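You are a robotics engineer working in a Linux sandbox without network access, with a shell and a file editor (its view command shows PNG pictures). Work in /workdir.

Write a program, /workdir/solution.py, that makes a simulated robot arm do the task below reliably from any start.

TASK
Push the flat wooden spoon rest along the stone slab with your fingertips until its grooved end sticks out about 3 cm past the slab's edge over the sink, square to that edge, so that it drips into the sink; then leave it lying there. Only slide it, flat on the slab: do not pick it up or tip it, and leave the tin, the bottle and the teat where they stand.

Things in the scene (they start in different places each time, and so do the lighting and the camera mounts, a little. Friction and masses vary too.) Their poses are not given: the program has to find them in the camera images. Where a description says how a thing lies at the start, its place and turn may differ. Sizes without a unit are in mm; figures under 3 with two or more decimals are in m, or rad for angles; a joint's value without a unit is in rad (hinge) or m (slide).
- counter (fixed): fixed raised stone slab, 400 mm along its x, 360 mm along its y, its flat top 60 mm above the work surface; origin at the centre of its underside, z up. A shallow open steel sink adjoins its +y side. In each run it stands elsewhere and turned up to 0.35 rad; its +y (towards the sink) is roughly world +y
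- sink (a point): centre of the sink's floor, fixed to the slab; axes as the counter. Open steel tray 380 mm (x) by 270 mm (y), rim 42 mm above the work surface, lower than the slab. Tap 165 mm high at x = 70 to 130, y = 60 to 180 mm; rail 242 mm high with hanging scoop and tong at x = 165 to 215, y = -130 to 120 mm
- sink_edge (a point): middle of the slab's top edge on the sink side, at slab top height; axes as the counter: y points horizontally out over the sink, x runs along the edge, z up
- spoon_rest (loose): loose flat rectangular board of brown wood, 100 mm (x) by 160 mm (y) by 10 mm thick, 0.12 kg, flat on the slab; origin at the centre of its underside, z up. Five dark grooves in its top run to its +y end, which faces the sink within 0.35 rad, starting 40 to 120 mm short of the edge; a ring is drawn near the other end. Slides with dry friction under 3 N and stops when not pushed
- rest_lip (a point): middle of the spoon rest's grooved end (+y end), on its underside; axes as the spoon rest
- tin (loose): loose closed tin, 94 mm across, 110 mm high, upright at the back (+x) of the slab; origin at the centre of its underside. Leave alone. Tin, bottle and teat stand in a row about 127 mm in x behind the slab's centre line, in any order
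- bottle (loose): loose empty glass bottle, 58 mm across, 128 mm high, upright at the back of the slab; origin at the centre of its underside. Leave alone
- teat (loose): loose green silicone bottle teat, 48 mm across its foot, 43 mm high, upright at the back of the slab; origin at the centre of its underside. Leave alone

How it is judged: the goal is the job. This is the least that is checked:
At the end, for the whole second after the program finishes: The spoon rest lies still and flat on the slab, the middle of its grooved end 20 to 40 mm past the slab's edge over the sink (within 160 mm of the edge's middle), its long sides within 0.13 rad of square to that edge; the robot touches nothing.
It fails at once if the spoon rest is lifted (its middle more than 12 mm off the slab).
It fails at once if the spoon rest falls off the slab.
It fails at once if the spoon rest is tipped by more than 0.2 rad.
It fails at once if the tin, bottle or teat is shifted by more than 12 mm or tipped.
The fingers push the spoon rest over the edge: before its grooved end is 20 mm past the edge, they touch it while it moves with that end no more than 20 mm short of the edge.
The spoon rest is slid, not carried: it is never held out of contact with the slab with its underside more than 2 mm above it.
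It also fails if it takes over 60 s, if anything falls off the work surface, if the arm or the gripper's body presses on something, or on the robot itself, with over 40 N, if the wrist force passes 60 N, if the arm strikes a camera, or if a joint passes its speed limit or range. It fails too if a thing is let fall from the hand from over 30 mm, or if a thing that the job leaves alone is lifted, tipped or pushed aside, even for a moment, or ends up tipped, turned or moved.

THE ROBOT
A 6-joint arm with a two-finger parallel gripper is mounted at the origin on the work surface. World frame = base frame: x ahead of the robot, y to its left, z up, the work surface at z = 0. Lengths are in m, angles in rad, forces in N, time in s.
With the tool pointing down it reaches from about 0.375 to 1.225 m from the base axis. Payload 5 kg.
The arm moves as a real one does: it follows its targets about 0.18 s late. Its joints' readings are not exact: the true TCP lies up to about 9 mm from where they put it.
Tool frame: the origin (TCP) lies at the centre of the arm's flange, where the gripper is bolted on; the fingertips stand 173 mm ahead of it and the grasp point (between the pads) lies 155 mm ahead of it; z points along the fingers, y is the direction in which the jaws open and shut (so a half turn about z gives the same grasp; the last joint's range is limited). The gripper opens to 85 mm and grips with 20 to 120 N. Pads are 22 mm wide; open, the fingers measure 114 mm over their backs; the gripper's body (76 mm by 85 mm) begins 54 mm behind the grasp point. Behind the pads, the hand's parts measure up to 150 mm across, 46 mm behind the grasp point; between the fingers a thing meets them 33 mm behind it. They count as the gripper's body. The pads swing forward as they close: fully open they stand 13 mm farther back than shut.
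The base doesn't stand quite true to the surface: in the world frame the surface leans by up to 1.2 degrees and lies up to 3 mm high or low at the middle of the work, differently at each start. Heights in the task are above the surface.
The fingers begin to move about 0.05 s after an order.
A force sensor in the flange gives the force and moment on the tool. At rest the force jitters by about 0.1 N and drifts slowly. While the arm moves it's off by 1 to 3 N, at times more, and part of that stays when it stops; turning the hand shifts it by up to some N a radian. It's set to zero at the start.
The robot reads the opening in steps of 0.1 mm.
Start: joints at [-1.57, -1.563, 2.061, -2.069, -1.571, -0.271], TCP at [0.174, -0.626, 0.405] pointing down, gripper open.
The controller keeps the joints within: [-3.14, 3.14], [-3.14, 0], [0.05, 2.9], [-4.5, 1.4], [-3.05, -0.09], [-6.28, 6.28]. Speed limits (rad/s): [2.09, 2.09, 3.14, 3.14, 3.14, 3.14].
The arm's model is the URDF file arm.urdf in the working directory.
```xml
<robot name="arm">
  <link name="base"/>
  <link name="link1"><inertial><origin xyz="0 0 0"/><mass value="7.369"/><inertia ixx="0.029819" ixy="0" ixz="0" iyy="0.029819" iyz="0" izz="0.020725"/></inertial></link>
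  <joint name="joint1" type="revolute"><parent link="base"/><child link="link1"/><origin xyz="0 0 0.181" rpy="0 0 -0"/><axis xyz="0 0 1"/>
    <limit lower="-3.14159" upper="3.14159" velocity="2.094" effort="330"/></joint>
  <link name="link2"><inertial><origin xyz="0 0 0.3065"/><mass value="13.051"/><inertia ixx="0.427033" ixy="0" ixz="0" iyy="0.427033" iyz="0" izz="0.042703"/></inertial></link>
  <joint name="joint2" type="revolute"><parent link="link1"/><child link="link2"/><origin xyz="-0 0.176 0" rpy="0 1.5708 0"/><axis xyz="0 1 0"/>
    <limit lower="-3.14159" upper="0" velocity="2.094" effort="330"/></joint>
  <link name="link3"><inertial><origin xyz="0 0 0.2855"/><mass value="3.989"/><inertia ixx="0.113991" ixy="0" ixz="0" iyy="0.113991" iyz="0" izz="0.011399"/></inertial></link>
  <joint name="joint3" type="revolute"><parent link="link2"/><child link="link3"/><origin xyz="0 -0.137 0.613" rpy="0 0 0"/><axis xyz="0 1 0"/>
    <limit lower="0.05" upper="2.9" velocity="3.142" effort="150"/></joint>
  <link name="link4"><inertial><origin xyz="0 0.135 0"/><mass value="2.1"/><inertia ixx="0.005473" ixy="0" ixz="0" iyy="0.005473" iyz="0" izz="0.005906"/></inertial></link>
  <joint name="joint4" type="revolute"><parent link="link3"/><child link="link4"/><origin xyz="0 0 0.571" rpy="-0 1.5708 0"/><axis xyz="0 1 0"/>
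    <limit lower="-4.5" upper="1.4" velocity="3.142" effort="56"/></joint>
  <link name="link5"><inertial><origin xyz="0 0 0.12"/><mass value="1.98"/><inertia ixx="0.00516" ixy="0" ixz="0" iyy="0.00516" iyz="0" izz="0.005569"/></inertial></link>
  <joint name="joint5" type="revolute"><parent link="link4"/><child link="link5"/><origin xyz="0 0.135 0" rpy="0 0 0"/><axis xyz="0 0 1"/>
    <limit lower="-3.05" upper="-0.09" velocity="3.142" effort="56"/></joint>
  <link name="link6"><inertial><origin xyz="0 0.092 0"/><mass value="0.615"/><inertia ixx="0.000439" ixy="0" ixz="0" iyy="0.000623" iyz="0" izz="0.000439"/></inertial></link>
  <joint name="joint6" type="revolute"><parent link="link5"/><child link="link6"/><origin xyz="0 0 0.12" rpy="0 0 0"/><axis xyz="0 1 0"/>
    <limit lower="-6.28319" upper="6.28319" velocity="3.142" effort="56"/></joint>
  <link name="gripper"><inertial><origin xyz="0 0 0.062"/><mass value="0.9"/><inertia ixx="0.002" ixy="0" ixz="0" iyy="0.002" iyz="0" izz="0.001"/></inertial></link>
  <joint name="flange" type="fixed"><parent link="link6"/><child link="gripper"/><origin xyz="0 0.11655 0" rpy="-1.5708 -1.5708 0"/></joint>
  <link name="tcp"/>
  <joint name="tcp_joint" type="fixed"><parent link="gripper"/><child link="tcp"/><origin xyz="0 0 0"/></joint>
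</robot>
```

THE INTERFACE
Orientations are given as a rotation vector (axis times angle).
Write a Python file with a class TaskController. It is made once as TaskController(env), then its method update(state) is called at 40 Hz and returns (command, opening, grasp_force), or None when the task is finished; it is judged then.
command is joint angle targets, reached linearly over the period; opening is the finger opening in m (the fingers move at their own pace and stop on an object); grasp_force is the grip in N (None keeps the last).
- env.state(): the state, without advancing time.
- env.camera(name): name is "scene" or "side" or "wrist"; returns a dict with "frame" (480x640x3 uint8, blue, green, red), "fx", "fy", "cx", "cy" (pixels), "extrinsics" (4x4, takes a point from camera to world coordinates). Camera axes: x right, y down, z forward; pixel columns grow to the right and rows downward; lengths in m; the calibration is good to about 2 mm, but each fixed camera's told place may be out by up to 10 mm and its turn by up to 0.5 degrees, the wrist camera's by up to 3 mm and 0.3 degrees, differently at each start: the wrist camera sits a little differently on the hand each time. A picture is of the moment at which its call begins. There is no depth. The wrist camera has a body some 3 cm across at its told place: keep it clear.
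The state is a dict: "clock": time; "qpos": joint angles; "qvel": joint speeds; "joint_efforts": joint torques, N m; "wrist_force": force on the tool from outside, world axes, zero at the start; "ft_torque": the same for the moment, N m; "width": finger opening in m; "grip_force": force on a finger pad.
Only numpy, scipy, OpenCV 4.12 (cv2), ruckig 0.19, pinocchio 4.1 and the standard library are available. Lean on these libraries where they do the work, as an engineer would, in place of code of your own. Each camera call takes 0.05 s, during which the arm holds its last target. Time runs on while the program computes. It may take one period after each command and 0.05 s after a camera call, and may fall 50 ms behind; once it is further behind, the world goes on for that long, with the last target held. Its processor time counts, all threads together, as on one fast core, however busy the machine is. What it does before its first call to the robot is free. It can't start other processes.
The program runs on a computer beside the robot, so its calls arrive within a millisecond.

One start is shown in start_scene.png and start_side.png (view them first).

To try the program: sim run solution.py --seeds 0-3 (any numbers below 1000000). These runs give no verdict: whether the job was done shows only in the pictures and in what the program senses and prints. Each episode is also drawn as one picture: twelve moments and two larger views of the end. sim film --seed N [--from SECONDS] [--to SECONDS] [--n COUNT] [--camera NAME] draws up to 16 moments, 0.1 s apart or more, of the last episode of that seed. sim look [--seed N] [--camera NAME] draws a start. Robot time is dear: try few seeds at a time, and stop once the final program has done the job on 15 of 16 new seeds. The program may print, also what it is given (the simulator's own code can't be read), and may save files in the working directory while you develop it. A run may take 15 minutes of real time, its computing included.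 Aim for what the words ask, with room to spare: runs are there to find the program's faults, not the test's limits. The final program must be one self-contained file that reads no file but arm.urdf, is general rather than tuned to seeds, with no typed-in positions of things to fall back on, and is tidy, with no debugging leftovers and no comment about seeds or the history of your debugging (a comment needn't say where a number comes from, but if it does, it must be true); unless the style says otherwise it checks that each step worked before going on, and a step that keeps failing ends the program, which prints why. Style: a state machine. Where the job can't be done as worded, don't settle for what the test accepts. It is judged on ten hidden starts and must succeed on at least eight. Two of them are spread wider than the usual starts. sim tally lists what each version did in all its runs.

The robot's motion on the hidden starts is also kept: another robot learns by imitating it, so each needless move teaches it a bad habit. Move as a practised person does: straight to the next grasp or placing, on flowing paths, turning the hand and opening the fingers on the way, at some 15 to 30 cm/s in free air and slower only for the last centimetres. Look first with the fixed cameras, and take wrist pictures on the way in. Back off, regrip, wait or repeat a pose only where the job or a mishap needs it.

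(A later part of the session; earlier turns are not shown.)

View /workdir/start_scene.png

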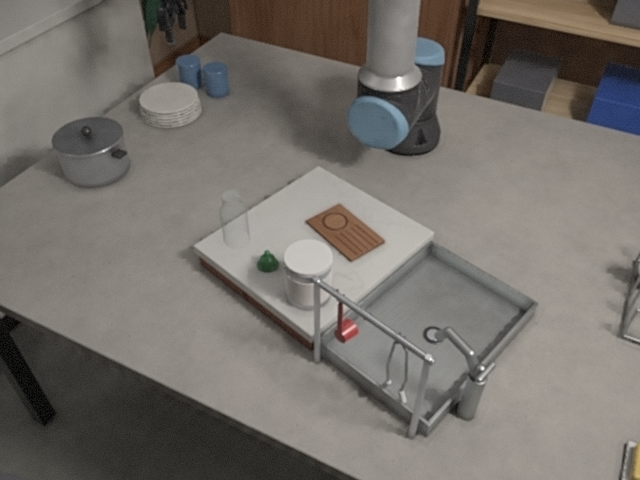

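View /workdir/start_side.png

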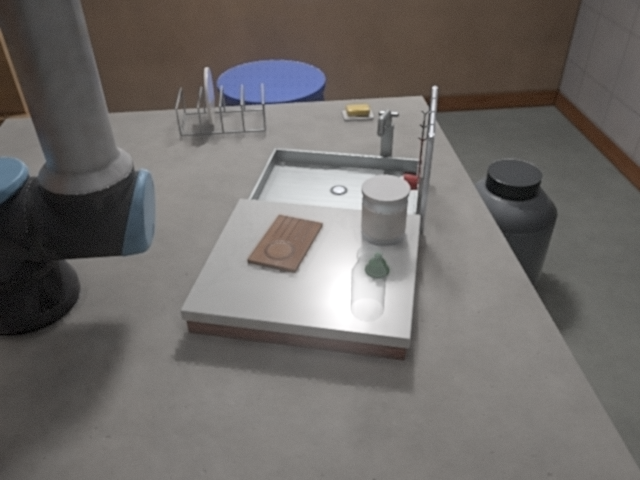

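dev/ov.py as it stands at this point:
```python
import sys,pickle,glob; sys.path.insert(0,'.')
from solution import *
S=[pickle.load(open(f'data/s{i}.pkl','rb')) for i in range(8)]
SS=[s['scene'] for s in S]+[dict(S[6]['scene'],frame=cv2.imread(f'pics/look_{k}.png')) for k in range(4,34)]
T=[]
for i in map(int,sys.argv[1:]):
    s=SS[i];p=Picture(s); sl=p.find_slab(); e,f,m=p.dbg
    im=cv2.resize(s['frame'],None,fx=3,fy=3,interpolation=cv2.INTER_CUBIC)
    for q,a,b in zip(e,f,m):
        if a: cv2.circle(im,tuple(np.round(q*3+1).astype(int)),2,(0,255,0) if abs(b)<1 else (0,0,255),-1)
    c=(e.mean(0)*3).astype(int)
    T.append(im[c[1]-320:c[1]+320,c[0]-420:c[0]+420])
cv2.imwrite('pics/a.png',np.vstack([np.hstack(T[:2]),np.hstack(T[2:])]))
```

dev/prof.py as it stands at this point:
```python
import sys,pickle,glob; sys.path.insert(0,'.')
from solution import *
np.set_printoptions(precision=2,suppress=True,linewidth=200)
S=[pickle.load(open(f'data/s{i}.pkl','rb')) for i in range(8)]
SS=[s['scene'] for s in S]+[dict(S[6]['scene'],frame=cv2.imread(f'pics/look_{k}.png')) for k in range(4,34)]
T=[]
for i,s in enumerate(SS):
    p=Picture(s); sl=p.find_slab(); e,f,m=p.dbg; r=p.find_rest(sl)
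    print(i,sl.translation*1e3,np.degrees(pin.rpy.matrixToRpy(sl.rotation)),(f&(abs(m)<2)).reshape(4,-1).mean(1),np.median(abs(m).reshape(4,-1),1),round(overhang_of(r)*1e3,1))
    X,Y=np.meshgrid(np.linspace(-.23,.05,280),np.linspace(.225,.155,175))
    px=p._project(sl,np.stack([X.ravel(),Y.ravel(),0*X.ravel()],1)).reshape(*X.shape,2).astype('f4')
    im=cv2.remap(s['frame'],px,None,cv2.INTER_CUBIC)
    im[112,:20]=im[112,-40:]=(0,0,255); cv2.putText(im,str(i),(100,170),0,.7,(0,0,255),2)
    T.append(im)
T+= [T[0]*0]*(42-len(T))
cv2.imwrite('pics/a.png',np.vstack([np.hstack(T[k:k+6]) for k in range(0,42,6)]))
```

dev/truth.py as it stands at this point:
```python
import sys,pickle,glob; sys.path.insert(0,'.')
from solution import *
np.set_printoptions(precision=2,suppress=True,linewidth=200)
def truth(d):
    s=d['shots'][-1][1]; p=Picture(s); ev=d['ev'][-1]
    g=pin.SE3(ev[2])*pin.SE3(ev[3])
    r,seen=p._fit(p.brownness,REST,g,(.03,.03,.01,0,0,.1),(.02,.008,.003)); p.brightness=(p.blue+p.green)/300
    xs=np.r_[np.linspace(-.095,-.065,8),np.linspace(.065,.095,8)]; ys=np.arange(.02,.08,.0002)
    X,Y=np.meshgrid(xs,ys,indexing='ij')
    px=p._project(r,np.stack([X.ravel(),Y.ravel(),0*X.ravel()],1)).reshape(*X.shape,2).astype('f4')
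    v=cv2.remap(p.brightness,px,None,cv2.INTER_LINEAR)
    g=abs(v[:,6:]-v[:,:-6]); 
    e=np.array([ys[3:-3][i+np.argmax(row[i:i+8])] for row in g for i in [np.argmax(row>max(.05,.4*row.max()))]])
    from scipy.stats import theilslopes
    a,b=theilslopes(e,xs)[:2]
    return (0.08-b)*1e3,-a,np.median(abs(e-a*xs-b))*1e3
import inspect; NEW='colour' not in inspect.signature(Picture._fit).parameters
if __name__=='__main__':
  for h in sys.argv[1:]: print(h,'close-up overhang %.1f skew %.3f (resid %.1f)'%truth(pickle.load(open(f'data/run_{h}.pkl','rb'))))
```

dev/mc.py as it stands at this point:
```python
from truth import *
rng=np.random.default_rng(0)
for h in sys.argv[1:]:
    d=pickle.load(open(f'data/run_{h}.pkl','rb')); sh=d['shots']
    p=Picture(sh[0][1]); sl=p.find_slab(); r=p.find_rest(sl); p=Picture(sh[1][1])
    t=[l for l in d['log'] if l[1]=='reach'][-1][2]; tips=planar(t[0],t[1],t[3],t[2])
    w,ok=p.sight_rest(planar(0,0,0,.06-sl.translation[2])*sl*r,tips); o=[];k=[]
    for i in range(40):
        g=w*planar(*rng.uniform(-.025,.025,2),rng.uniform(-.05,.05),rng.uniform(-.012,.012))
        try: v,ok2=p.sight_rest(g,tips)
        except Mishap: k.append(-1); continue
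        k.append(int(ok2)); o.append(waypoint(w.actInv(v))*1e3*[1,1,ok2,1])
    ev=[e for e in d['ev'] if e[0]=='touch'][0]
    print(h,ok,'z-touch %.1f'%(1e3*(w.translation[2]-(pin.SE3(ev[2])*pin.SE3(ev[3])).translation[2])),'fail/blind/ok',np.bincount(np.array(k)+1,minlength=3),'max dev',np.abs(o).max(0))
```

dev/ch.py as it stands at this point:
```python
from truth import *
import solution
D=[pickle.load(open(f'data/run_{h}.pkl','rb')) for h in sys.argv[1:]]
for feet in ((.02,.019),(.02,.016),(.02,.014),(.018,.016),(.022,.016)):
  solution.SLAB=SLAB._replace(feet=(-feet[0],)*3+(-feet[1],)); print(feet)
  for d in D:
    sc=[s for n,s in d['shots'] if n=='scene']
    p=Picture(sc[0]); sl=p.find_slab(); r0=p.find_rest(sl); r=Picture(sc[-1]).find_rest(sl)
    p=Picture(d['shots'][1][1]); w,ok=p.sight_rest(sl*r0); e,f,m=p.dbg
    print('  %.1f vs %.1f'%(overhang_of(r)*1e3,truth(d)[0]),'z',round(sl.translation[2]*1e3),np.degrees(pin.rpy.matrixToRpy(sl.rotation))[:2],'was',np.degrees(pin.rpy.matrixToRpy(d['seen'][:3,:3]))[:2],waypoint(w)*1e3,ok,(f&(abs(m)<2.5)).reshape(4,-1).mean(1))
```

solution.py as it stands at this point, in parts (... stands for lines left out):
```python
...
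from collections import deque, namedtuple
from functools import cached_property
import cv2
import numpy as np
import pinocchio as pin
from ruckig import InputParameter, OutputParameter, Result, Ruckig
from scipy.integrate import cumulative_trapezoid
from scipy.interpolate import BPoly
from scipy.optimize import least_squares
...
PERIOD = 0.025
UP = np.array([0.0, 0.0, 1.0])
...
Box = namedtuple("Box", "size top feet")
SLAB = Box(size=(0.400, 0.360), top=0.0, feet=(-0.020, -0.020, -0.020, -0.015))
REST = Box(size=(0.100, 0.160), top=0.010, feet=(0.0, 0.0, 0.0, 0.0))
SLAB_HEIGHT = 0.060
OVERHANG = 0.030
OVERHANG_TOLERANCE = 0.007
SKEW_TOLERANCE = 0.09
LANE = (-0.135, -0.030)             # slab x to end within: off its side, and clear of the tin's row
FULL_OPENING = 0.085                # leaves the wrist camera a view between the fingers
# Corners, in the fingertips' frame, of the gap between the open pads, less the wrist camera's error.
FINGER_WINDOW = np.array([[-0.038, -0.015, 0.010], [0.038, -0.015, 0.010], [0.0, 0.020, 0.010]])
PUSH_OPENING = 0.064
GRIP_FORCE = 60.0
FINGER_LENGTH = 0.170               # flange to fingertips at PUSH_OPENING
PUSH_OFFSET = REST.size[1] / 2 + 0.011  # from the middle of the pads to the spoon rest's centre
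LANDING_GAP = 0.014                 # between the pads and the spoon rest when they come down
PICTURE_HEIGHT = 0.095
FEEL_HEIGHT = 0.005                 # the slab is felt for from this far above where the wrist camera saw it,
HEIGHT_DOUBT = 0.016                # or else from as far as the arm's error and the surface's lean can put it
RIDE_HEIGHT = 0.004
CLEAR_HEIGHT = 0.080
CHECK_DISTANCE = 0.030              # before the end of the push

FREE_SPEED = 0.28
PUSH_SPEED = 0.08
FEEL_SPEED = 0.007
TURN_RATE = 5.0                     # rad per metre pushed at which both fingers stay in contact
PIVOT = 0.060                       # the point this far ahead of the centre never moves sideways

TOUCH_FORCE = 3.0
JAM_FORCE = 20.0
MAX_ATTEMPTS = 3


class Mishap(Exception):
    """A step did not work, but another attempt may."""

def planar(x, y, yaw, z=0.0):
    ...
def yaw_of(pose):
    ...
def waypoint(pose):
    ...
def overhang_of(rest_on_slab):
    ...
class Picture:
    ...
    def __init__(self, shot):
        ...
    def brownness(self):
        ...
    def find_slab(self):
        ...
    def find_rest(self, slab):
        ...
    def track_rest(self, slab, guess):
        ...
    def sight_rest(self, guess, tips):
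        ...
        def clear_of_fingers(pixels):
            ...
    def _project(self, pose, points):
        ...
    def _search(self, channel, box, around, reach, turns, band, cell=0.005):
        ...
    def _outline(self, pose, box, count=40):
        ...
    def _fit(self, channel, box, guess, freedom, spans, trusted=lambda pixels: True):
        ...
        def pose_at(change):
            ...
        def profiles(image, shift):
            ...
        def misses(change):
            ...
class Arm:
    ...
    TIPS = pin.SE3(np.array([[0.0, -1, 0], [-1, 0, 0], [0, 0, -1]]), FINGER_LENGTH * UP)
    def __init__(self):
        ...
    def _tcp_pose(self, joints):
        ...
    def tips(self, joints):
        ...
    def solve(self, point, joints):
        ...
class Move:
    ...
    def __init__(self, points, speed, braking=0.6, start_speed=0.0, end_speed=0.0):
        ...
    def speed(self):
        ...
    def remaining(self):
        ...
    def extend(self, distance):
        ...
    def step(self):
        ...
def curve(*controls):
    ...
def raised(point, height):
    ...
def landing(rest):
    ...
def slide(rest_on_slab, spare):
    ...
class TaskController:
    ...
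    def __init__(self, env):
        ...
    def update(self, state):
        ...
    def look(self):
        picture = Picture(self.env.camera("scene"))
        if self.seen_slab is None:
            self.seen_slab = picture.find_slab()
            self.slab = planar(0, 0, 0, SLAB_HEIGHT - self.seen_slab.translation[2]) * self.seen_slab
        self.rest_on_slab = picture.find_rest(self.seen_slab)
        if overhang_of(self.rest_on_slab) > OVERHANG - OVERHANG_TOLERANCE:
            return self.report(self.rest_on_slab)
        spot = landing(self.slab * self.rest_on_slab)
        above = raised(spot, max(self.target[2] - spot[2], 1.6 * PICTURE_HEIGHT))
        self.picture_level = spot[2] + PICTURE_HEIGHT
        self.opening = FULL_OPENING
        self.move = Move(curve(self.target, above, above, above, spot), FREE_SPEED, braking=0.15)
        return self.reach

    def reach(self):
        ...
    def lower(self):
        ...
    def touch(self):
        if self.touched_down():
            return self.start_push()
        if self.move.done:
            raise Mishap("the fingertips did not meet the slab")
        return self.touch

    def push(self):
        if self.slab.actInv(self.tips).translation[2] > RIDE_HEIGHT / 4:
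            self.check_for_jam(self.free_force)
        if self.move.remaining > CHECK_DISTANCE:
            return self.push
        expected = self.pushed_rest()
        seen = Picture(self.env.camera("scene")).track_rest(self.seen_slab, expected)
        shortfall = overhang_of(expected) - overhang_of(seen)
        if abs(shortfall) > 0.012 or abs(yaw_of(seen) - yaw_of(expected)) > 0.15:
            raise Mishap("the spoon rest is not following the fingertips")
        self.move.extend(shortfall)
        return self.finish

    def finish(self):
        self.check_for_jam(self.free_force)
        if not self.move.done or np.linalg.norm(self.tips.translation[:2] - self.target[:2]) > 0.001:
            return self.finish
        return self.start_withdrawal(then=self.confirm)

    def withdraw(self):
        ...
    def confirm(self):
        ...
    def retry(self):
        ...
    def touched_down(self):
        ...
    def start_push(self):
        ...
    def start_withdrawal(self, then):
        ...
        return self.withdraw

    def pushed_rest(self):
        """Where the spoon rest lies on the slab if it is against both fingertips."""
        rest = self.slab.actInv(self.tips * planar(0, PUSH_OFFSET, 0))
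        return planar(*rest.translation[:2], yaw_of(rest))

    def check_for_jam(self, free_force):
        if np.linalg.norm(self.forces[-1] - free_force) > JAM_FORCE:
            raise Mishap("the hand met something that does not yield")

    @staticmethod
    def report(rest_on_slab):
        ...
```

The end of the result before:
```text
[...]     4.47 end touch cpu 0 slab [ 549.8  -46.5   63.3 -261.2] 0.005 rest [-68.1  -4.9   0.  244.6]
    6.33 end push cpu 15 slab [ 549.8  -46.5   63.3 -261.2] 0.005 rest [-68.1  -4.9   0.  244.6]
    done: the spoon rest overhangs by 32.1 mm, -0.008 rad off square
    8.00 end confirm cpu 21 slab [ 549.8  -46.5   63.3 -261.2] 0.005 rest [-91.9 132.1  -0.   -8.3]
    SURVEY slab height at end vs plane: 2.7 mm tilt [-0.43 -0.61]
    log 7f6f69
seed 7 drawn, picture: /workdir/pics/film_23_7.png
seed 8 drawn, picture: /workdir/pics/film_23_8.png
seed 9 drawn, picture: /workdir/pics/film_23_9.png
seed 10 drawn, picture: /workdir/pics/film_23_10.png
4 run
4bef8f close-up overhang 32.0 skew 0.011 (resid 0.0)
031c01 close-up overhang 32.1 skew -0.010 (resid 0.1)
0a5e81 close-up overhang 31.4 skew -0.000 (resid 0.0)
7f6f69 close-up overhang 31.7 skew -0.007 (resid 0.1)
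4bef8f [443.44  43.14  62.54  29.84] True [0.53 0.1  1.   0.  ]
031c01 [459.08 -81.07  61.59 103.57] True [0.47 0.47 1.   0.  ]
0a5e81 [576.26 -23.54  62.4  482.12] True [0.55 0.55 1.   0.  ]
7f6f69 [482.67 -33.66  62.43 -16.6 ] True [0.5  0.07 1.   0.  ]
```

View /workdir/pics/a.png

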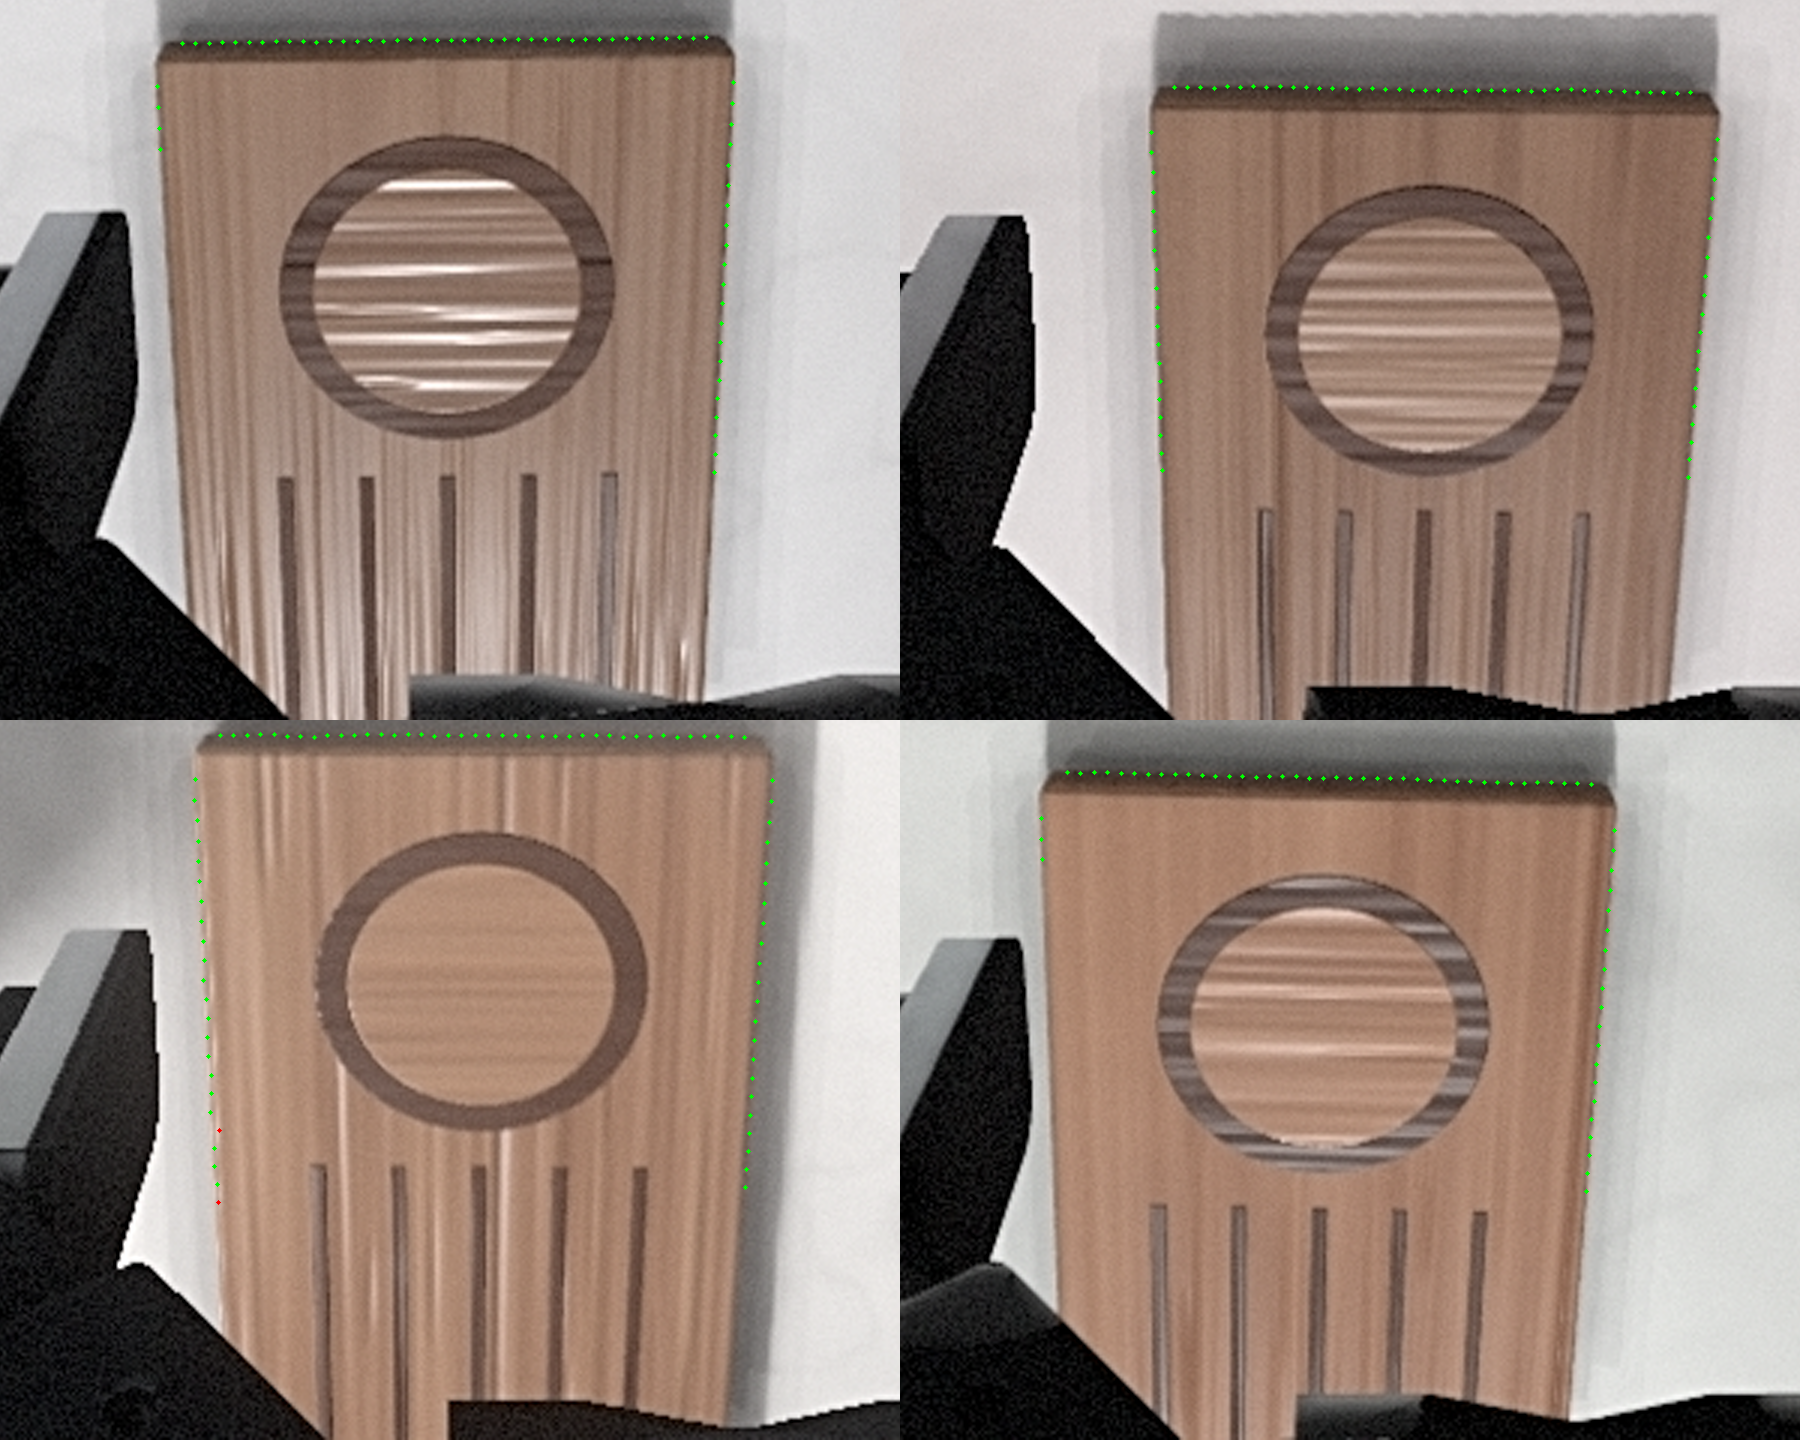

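```bash
cd /workdir; sed -i "s/^T=\[\]$/SS+=[pickle.load(open(f'data\/run_{h}.pkl','rb'))['shots'][0][1] for h in ('7f6f69','0a5e81','031c01','4bef8f')]\nT=[]/" dev/ov.py; python3 dev/ov.py 38 39 40 41; sim film --seed 10 --from 2.2 --to 8.2 --n 16 --camera side
```

View /workdir/pics/a.png

View /workdir/pics/film_23_10.png

```text
picture: /workdir/pics/part_0_10.png
```

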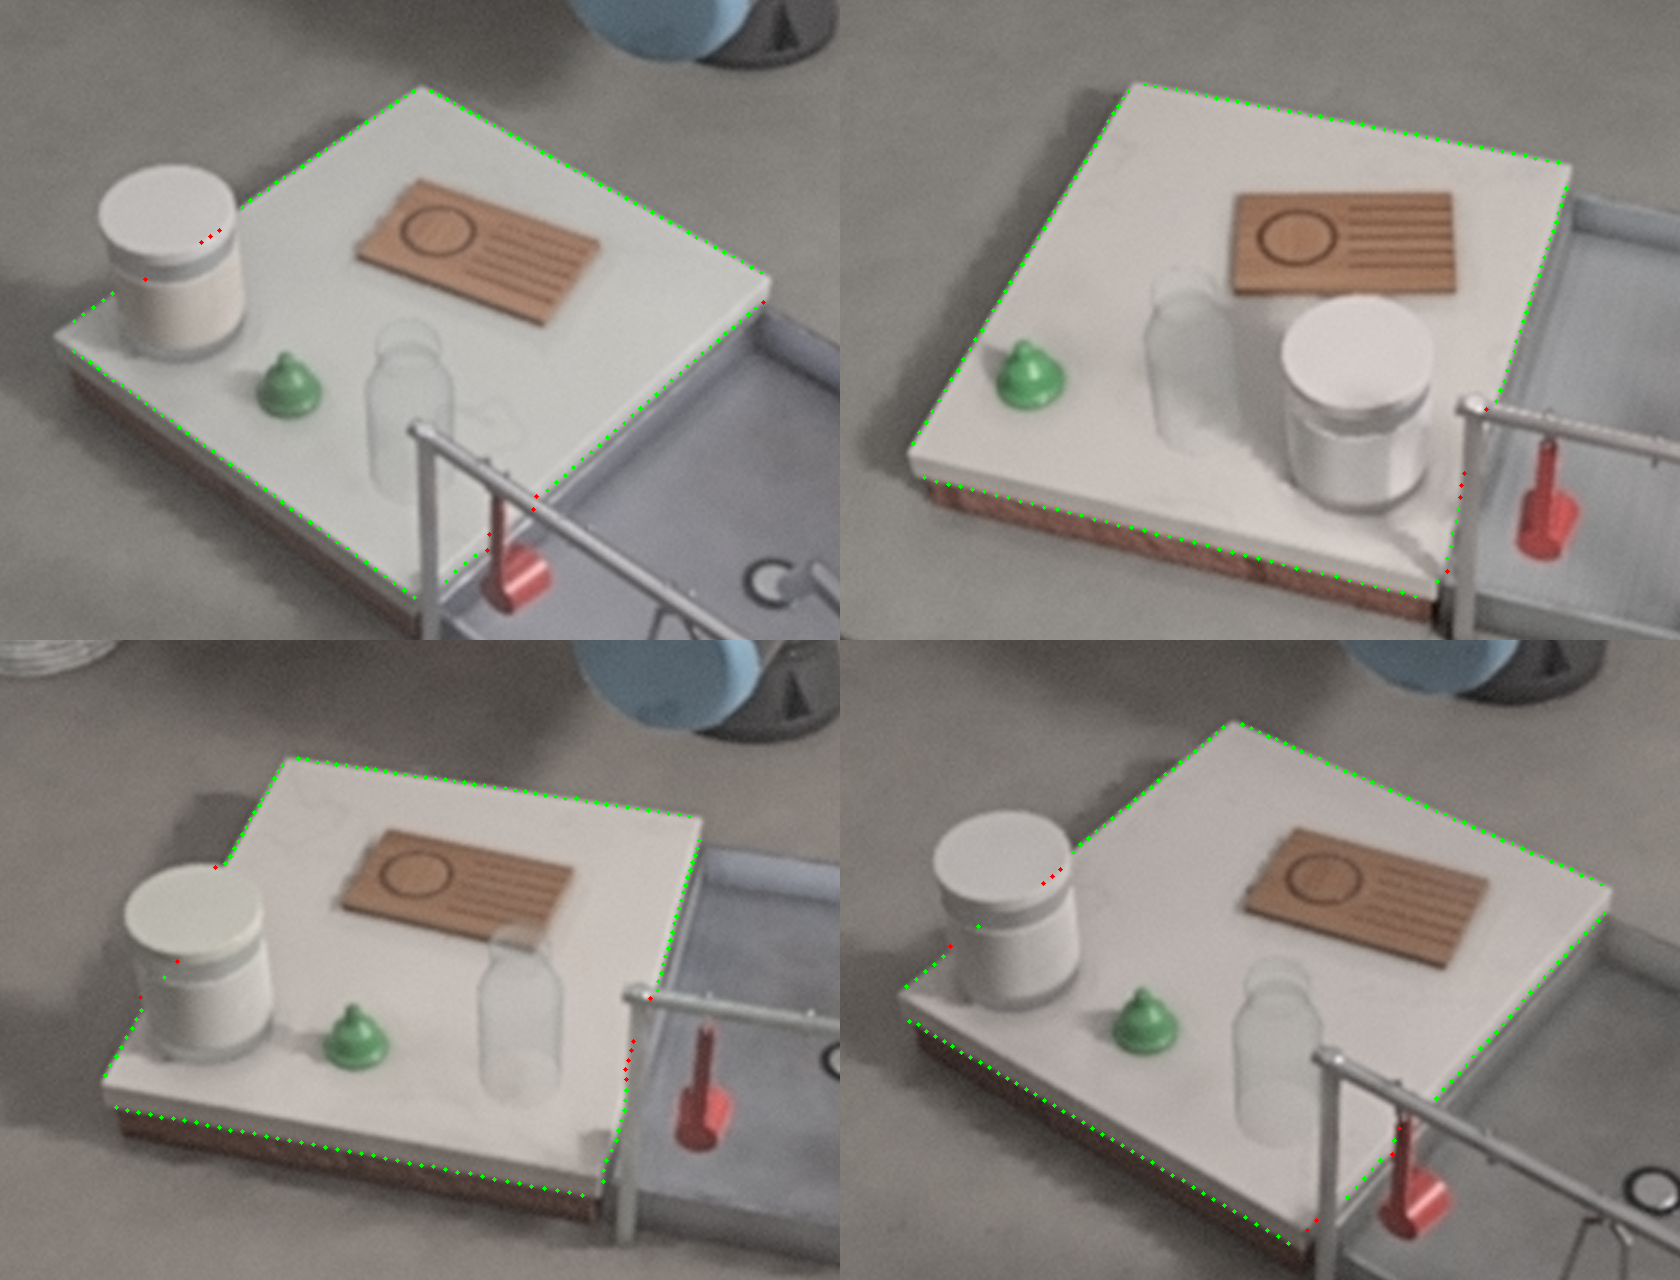

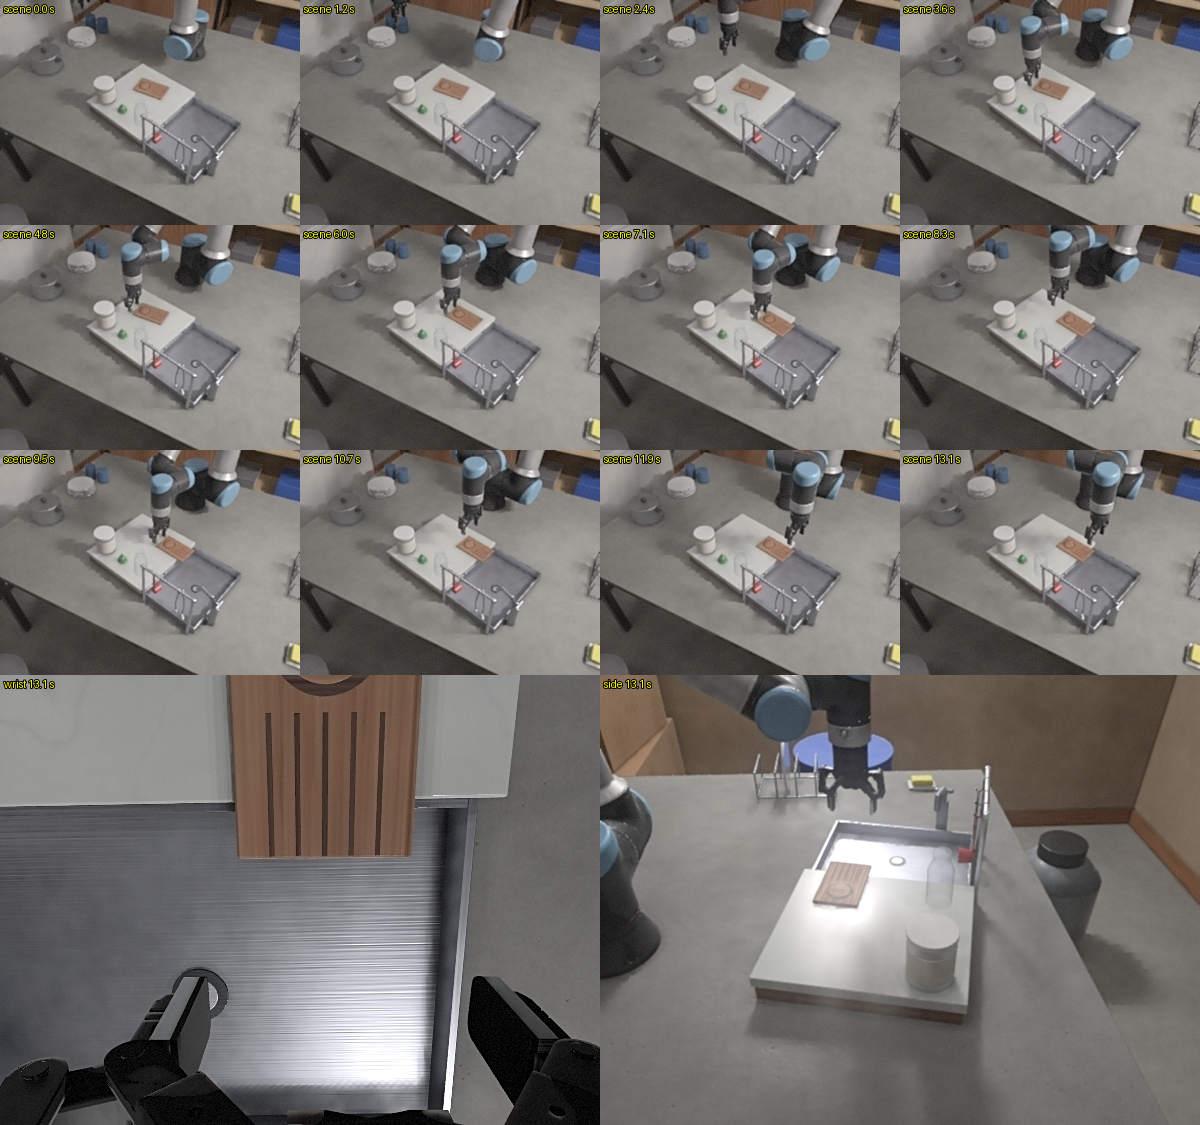

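```bash
cd /workdir; python3 - <<'E'
s=open('solution.py').read()
def rep(a,b):
    global s
    assert s.count(a)==1,a
    s=s.replace(a,b)
def between(a,b,new):
    global s
    i=s.index(a); j=s.index(b,i); s=s[:i]+new+s[j:]
between("    def _fit(","class Arm",'''    def _edges(self, channel, box, pose, span):
        """Look across a box's silhouette, `span` either way, for the places where `channel` falls going outwards.

        Returns the silhouette's points, the pixels found for them, the outward directions and the falls there.
        """
        points, tangents = self._outline(pose, box)
        pixels = self._project(pose, points)
        along = self._project(pose, points + span * tangents) - pixels
        lengths = np.linalg.norm(along, axis=1, keepdims=True)
        outward = along[:, ::-1] * [-1, 1] / lengths
        reach = max(2.5, lengths.mean())
        offsets = np.arange(-reach, reach, 0.25)

        def falls_across(starts):
            places = (starts[:, None] + offsets[:, None] * outward[:, None]).astype(np.float32)
            inner, outer = (cv2.remap(channel, places + side * outward[:, None].astype(np.float32), None,
                                      cv2.INTER_LINEAR, borderMode=cv2.BORDER_REPLICATE) for side in (-1, 1))
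            # Only a fall to a new low counts, so that a highlight beyond the edge makes no second edge.
            lowest = np.minimum.accumulate(inner, axis=1)
            return cv2.GaussianBlur(np.maximum(lowest - outer, 0), (9, 1), 2)

        # A shaded face has an upper edge too: matching both keeps it from being taken for the foot.
        falls = falls_across(pixels)
        upper_falls = falls_across(self._project(pose, points * [1, 1, 0] + box.top * UP))
        best = np.argmax(falls + 0.7 * upper_falls, axis=1)
        return points, pixels + offsets[best, None] * outward, outward, falls[np.arange(len(best)), best]

    def _fit(self, channel, box, guess, freedom, spans, trusted=lambda pixels: True):
        """Fit a box's silhouette to the edges in `channel`, in one round for each of the search `spans`.

        `freedom` is how far the pose may be from `guess` (along x, y and z, then about them).
        Returns the pose, and the share of each side that agrees with it.
        """
        def pose_at(change):
            change = change * freedom
            return guess * pin.SE3(pin.exp3(change[3:]), change[:3])

        def misses(change):
            return np.sum((self._project(pose_at(change), points) - edges) * outward, axis=1)

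        change = np.zeros(6)
        pixels_per_metre = self.intrinsics[0, 0] / np.linalg.norm(self.camera.actInv(guess).translation)
        for span in spans:
            points, edges, outward, falls = self._edges(channel, box, pose_at(change), span)
            found = (falls > 0.04) & trusted(edges)
            change = least_squares(lambda c: np.append(misses(c)[found], 0.5 * c), change, loss="cauchy",
                                   f_scale=max(1.5, span * pixels_per_metre / 6), max_nfev=25, ftol=1e-4).x
        self.dbg = (edges, found, misses(change))  #DEV
        agreeing = found & (np.abs(misses(change)) < 2.5)
        return pose_at(change), agreeing.reshape(4, -1).mean(axis=1)


''')
between("    def push(self)","        if self.move.remaining > CHECK","    def push(self):\n        self.mind_the_slab()\n")
rep('''        self.check_for_jam(self.free_force)
        if not self.move.done or''','''        self.mind_the_slab()
        if not self.move.done or''')
rep('''    def check_for_jam(''','''    def mind_the_slab(self):
        """Ride a little higher if the slab leans more than it seemed to and rubs the fingertips."""
        if self.slab.actInv(self.tips).translation[2] < RIDE_HEIGHT / 2:
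            return      # still easing off from the touch
        self.check_for_jam(self.free_force)
        if self.forces[-1][2] - self.free_force[2] > RUB_FORCE:
            self.move.points[:, 2] += RUB_STEP

    def check_for_jam(''')
rep("JAM_FORCE = 20.0","RUB_FORCE = 4.0\nRUB_STEP = 0.0004\nJAM_FORCE = 25.0")
rep("spot = landing(self.slab * self.rest_on_slab)","spot = landing(self.slab * self.rest_on_slab * planar(VIEW_OFFSET, 0, 0))")
rep("PICTURE_HEIGHT = 0.095\n","VIEW_OFFSET = 0.008                 # centres the spoon rest between the fingers as the off-centre camera sees them\nPICTURE_HEIGHT = 0.095\n")
open('solution.py','w').write(s)
E
python3 dev/prof.py; python3 dev/mc.py 83e017 030e5b b44efa 452776 4a94c8 7f6f69 0a5e81 031c01 4bef8f; python3 dev/ov.py 38 26 31 37
cat > dev/re.py <<'E'
from truth import *
for h in sys.argv[1:]:
    d=pickle.load(open(f'data/run_{h}.pkl','rb'))
    sc=[s for n,s in d['shots'] if n=='scene']
    p=Picture(sc[0]); sl=p.find_slab(); r=Picture(sc[-1]).find_rest(sl)
    L=[l for l in d['log'] if l[1] in('push','finish')][12:]; f0=[l for l in d['log'] if l[1]=='touch'][-6][4]
    F=np.array([l[4] for l in L])-f0
    print(h,'%.1f vs %.1f'%(overhang_of(r)*1e3,truth(d)[0]),np.degrees(pin.rpy.matrixToRpy(sl.rotation))[:2],'was',np.degrees(pin.rpy.matrixToRpy(d['seen'][:3,:3]))[:2],'Fz',F[:,2].min().round(1),F[:,2].max().round(1))
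E
mv dev/re.py dev/redo.py; python3 dev/redo.py 83e017 8a9b48 e0c025 030e5b b44efa 452776 4a94c8 7f6f69 0a5e81 031c01 4bef8f
```

View /workdir/pics/a.png

```text
0 [487.46  -6.73  71.68] [  1.05   0.69 -19.8 ] [1.   1.   1.   0.78] [0.07 0.07 0.03 0.2 ] -60.5
1 [693.01  88.79  50.78] [ 0.56  1.1  17.98] [1.   1.   0.65 1.  ] [0.03 0.07 0.18 0.04] -86.8
2 [555.71  -1.47  52.55] [  1.4    0.02 -16.48] [1.   0.97 1.   0.78] [0.13 0.05 0.19 0.15] -74.6
3 [516.04  27.95  56.51] [ 0.35 -1.33  3.25] [1.   1.   0.6  0.78] [0.05 0.07 0.27 0.18] -88.9
4 [595.75 -28.56  72.61] [ -0.27   0.72 -16.69] [1.   0.97 1.   0.8 ] [0.11 0.09 0.18 0.15] -92.2
5 [529.95 101.33  66.81] [ 1.01  0.37 -8.53] [1.   1.   0.65 0.88] [0.1  0.08 0.17 0.15] -92.5
6 [586.54   9.31  63.61] [ 0.44  0.71 -4.86] [1.   0.97 1.   0.88] [0.12 0.11 0.07 0.2 ] -74.9
7 [503.95   2.17  65.04] [  1.2   -0.12 -11.4 ] [1.   1.   0.68 0.75] [0.13 0.1  0.26 0.03] -65.7
8 [535.58 -36.12  80.81] [ -0.03   0.94 -15.37] [1.   1.   0.68 0.78] [0.11 0.02 0.26 0.24] -105.6
9 [532.96  -4.47  59.85] [  0.59   0.19 -20.31] [1.   1.   1.   0.88] [0.03 0.05 0.11 0.12] -61.9
10 [498.36 131.71  48.1 ] [  0.23  -0.21 -15.57] [1.   1.   0.68 0.85] [0.11 0.03 0.31 0.15] -100.2
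11 [510.24 -44.62  42.44] [ 1.74 -0.15 -8.58] [1.   1.   1.   0.78] [0.03 0.04 0.04 0.23] -63.2
12 [563.62   3.59  69.54] [-0.12  0.29 13.44] [1.   1.   0.65 1.  ] [0.1  0.12 0.06 0.12] -81.8
13 [565.49  45.32  77.25] [ -0.32  -0.09 -18.6 ] [1.   1.   0.7  0.85] [0.09 0.06 0.12 0.12] -102.5
14 [ 556.63 -104.51   57.06] [ 1.93  0.29 -5.78] [1.   1.   0.72 0.8 ] [0.12 0.11 0.23 0.15] -111.5
15 [ 541.   -110.28   60.84] [ 0.9   0.3  -4.19] [1.   0.97 1.   0.75] [0.06 0.15 0.14 0.24] -89.8
16 [554.3   31.56  65.8 ] [  1.48  -0.25 -17.27] [1.   1.   0.75 0.82] [0.1  0.1  0.23 0.14] -80.1
17 [500.32 117.13  54.82] [  1.13  -0.89 -17.69] [1.   1.   1.   0.82] [0.12 0.03 0.2  0.11] -71.1
18 [553.04 -78.98  64.5 ] [0.89 1.14 1.87] [1.  1.  1.  0.8] [0.1  0.08 0.06 0.13] -112.7
19 [516.    47.65  75.21] [  0.51   1.83 -14.72] [1.   0.97 1.   0.85] [0.09 0.06 0.01 0.18] -60.2
20 [563.56  -9.24  37.63] [ 1.48 -0.1   4.53] [1.   0.97 1.   0.82] [0.12 0.07 0.04 0.33] -59.4
21 [539.74 -65.62  44.02] [  1.    -1.45 -17.76] [1.   1.   1.   0.82] [0.08 0.11 0.08 0.22] -65.3
22 [ 542.27 -125.9    73.27] [ 0.08 -0.88 -1.25] [1.   1.   1.   0.68] [0.02 0.08 0.18 0.24] -82.6
23 [573.24 -78.57  47.9 ] [ 0.53 -0.83 -7.87] [1.   1.   0.7  0.82] [0.12 0.06 0.16 0.22] -101.5
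24 [636.02 -94.28  58.08] [ 1.5  -0.21  8.56] [1.   1.   1.   0.85] [0.11 0.05 0.09 0.15] -82.5
25 [554.93  28.19  37.6 ] [ 1.23 -0.84 -8.9 ] [1.   0.97 1.   0.8 ] [0.12 0.07 0.12 0.21] -68.3
26 [644.6  -75.13  58.3 ] [  1.81   0.11 -19.  ] [1.   0.95 1.   0.85] [0.07 0.07 0.13 0.39] -94.5
27 [582.2   28.12  40.46] [  1.28  -0.81 -10.59] [1.   1.   0.65 0.78] [0.13 0.09 0.26 0.13] -109.3
28 [703.32 -42.18  63.09] [ 0.4  -0.48  3.5 ] [1.  1.  1.  0.9] [0.11 0.05 0.06 0.17] -65.0
29 [529.   -35.54  63.5 ] [1.82 0.36 0.27] [1.   1.   0.62 0.85] [0.12 0.02 0.24 0.18] -110.5
30 [534.18  67.5   65.91] [ 1.83  0.77 -6.33] [1.   1.   0.65 0.9 ] [0.11 0.08 0.21 0.2 ] -58.0
31 [516.98 103.35  46.76] [  1.75   0.44 -10.89] [1.   0.97 0.65 0.88] [0.13 0.04 0.19 0.15] -90.4
32 [572.56 -24.19  68.67] [0.79 1.39 4.76] [1.   1.   0.62 0.85] [0.12 0.07 0.19 0.13] -71.6
33 [683.91  77.36  60.79] [ 0.99 -0.2  18.16] [1. 1. 1. 1.] [0.1  0.03 0.01 0.06] -114.8
34 [581.45 -24.28  52.48] [ 1.61 -1.06 -3.73] [1.   1.   1.   0.75] [0.1  0.08 0.07 0.15] -86.1
35 [ 560.1  -120.89   41.3 ] [ 1.09 -0.91  8.18] [1.   1.   1.   0.88] [0.04 0.1  0.09 0.21] -89.1
36 [515.91 -22.31  76.12] [1.45 0.03 5.68] [1.   1.   0.65 0.85] [0.04 0.04 0.2  0.2 ] -108.4
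37 [ 599.99 -104.84   47.85] [ 1.6   0.08 -6.09] [1.   1.   0.65 0.78] [0.07 0.13 0.18 0.12] -67.5
83e017 False z-touch -7.9 fail/blind/ok [ 0 40  0] max dev [2.07 5.25 0.   1.11]
030e5b True z-touch -0.1 fail/blind/ok [ 0  0 40] max dev [0.04 0.05 0.05 0.65]
b44efa True z-touch -1.8 fail/blind/ok [ 0  0 40] max dev [0.08 0.1  0.1  1.73]
452776 True z-touch -0.3 fail/blind/ok [ 0  0 40] max dev [0.03 0.05 0.09 0.56]
4a94c8 True z-touch 2.1 fail/blind/ok [ 0  0 40] max dev [0.02 0.03 0.04 0.48]
7f6f69 True z-touch 0.8 fail/blind/ok [ 0  0 40] max dev [0.07 0.07 0.17 0.84]
0a5e81 True z-touch -1.3 fail/blind/ok [ 0  0 40] max dev [0.01 0.03 0.08 0.4 ]
031c01 True z-touch -0.5 fail/blind/ok [ 0  0 40] max dev [0.02 0.05 0.11 0.38]
4bef8f True z-touch -0.6 fail/blind/ok [ 0  0 40] max dev [0.03 0.04 0.09 0.56]
83e017 29.0 vs 27.7 [1.05 0.69] was [1.37 1.15] Fz -1.5 1.4
8a9b48 31.1 vs 30.6 [0.56 1.1 ] was [0.58 1.22] Fz -1.6 0.7
e0c025 30.1 vs 28.8 [1.4  0.02] was [1.74 0.46] Fz -2.5 0.9
030e5b 29.7 vs 31.6 [ 0.35 -1.33] was [ 0.42 -1.04] Fz -1.9 0.7
b44efa 32.1 vs 31.6 [-0.27  0.72] was [-0.24  0.82] Fz -1.4 1.4
452776 29.4 vs 29.8 [1.01 0.37] was [1.04 0.62] Fz -2.2 1.8
4a94c8 30.3 vs 29.8 [0.44 0.71] was [0.53 1.02] Fz -1.1 1.4
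7f6f69 32.8 vs 31.7 [0.64 0.57] was [-0.45 -0.6 ] Fz -1.3 1.2
0a5e81 30.1 vs 31.4 [0.24 0.77] was [0.42 0.97] Fz -1.9 1.0
031c01 29.6 vs 32.0 [-0.28  0.3 ] was [-0.24  0.6 ] Fz -1.0 1.0
4bef8f 32.0 vs 32.0 [ 1.2  -0.12] was [1.32 0.08] Fz -1.5 1.1
```

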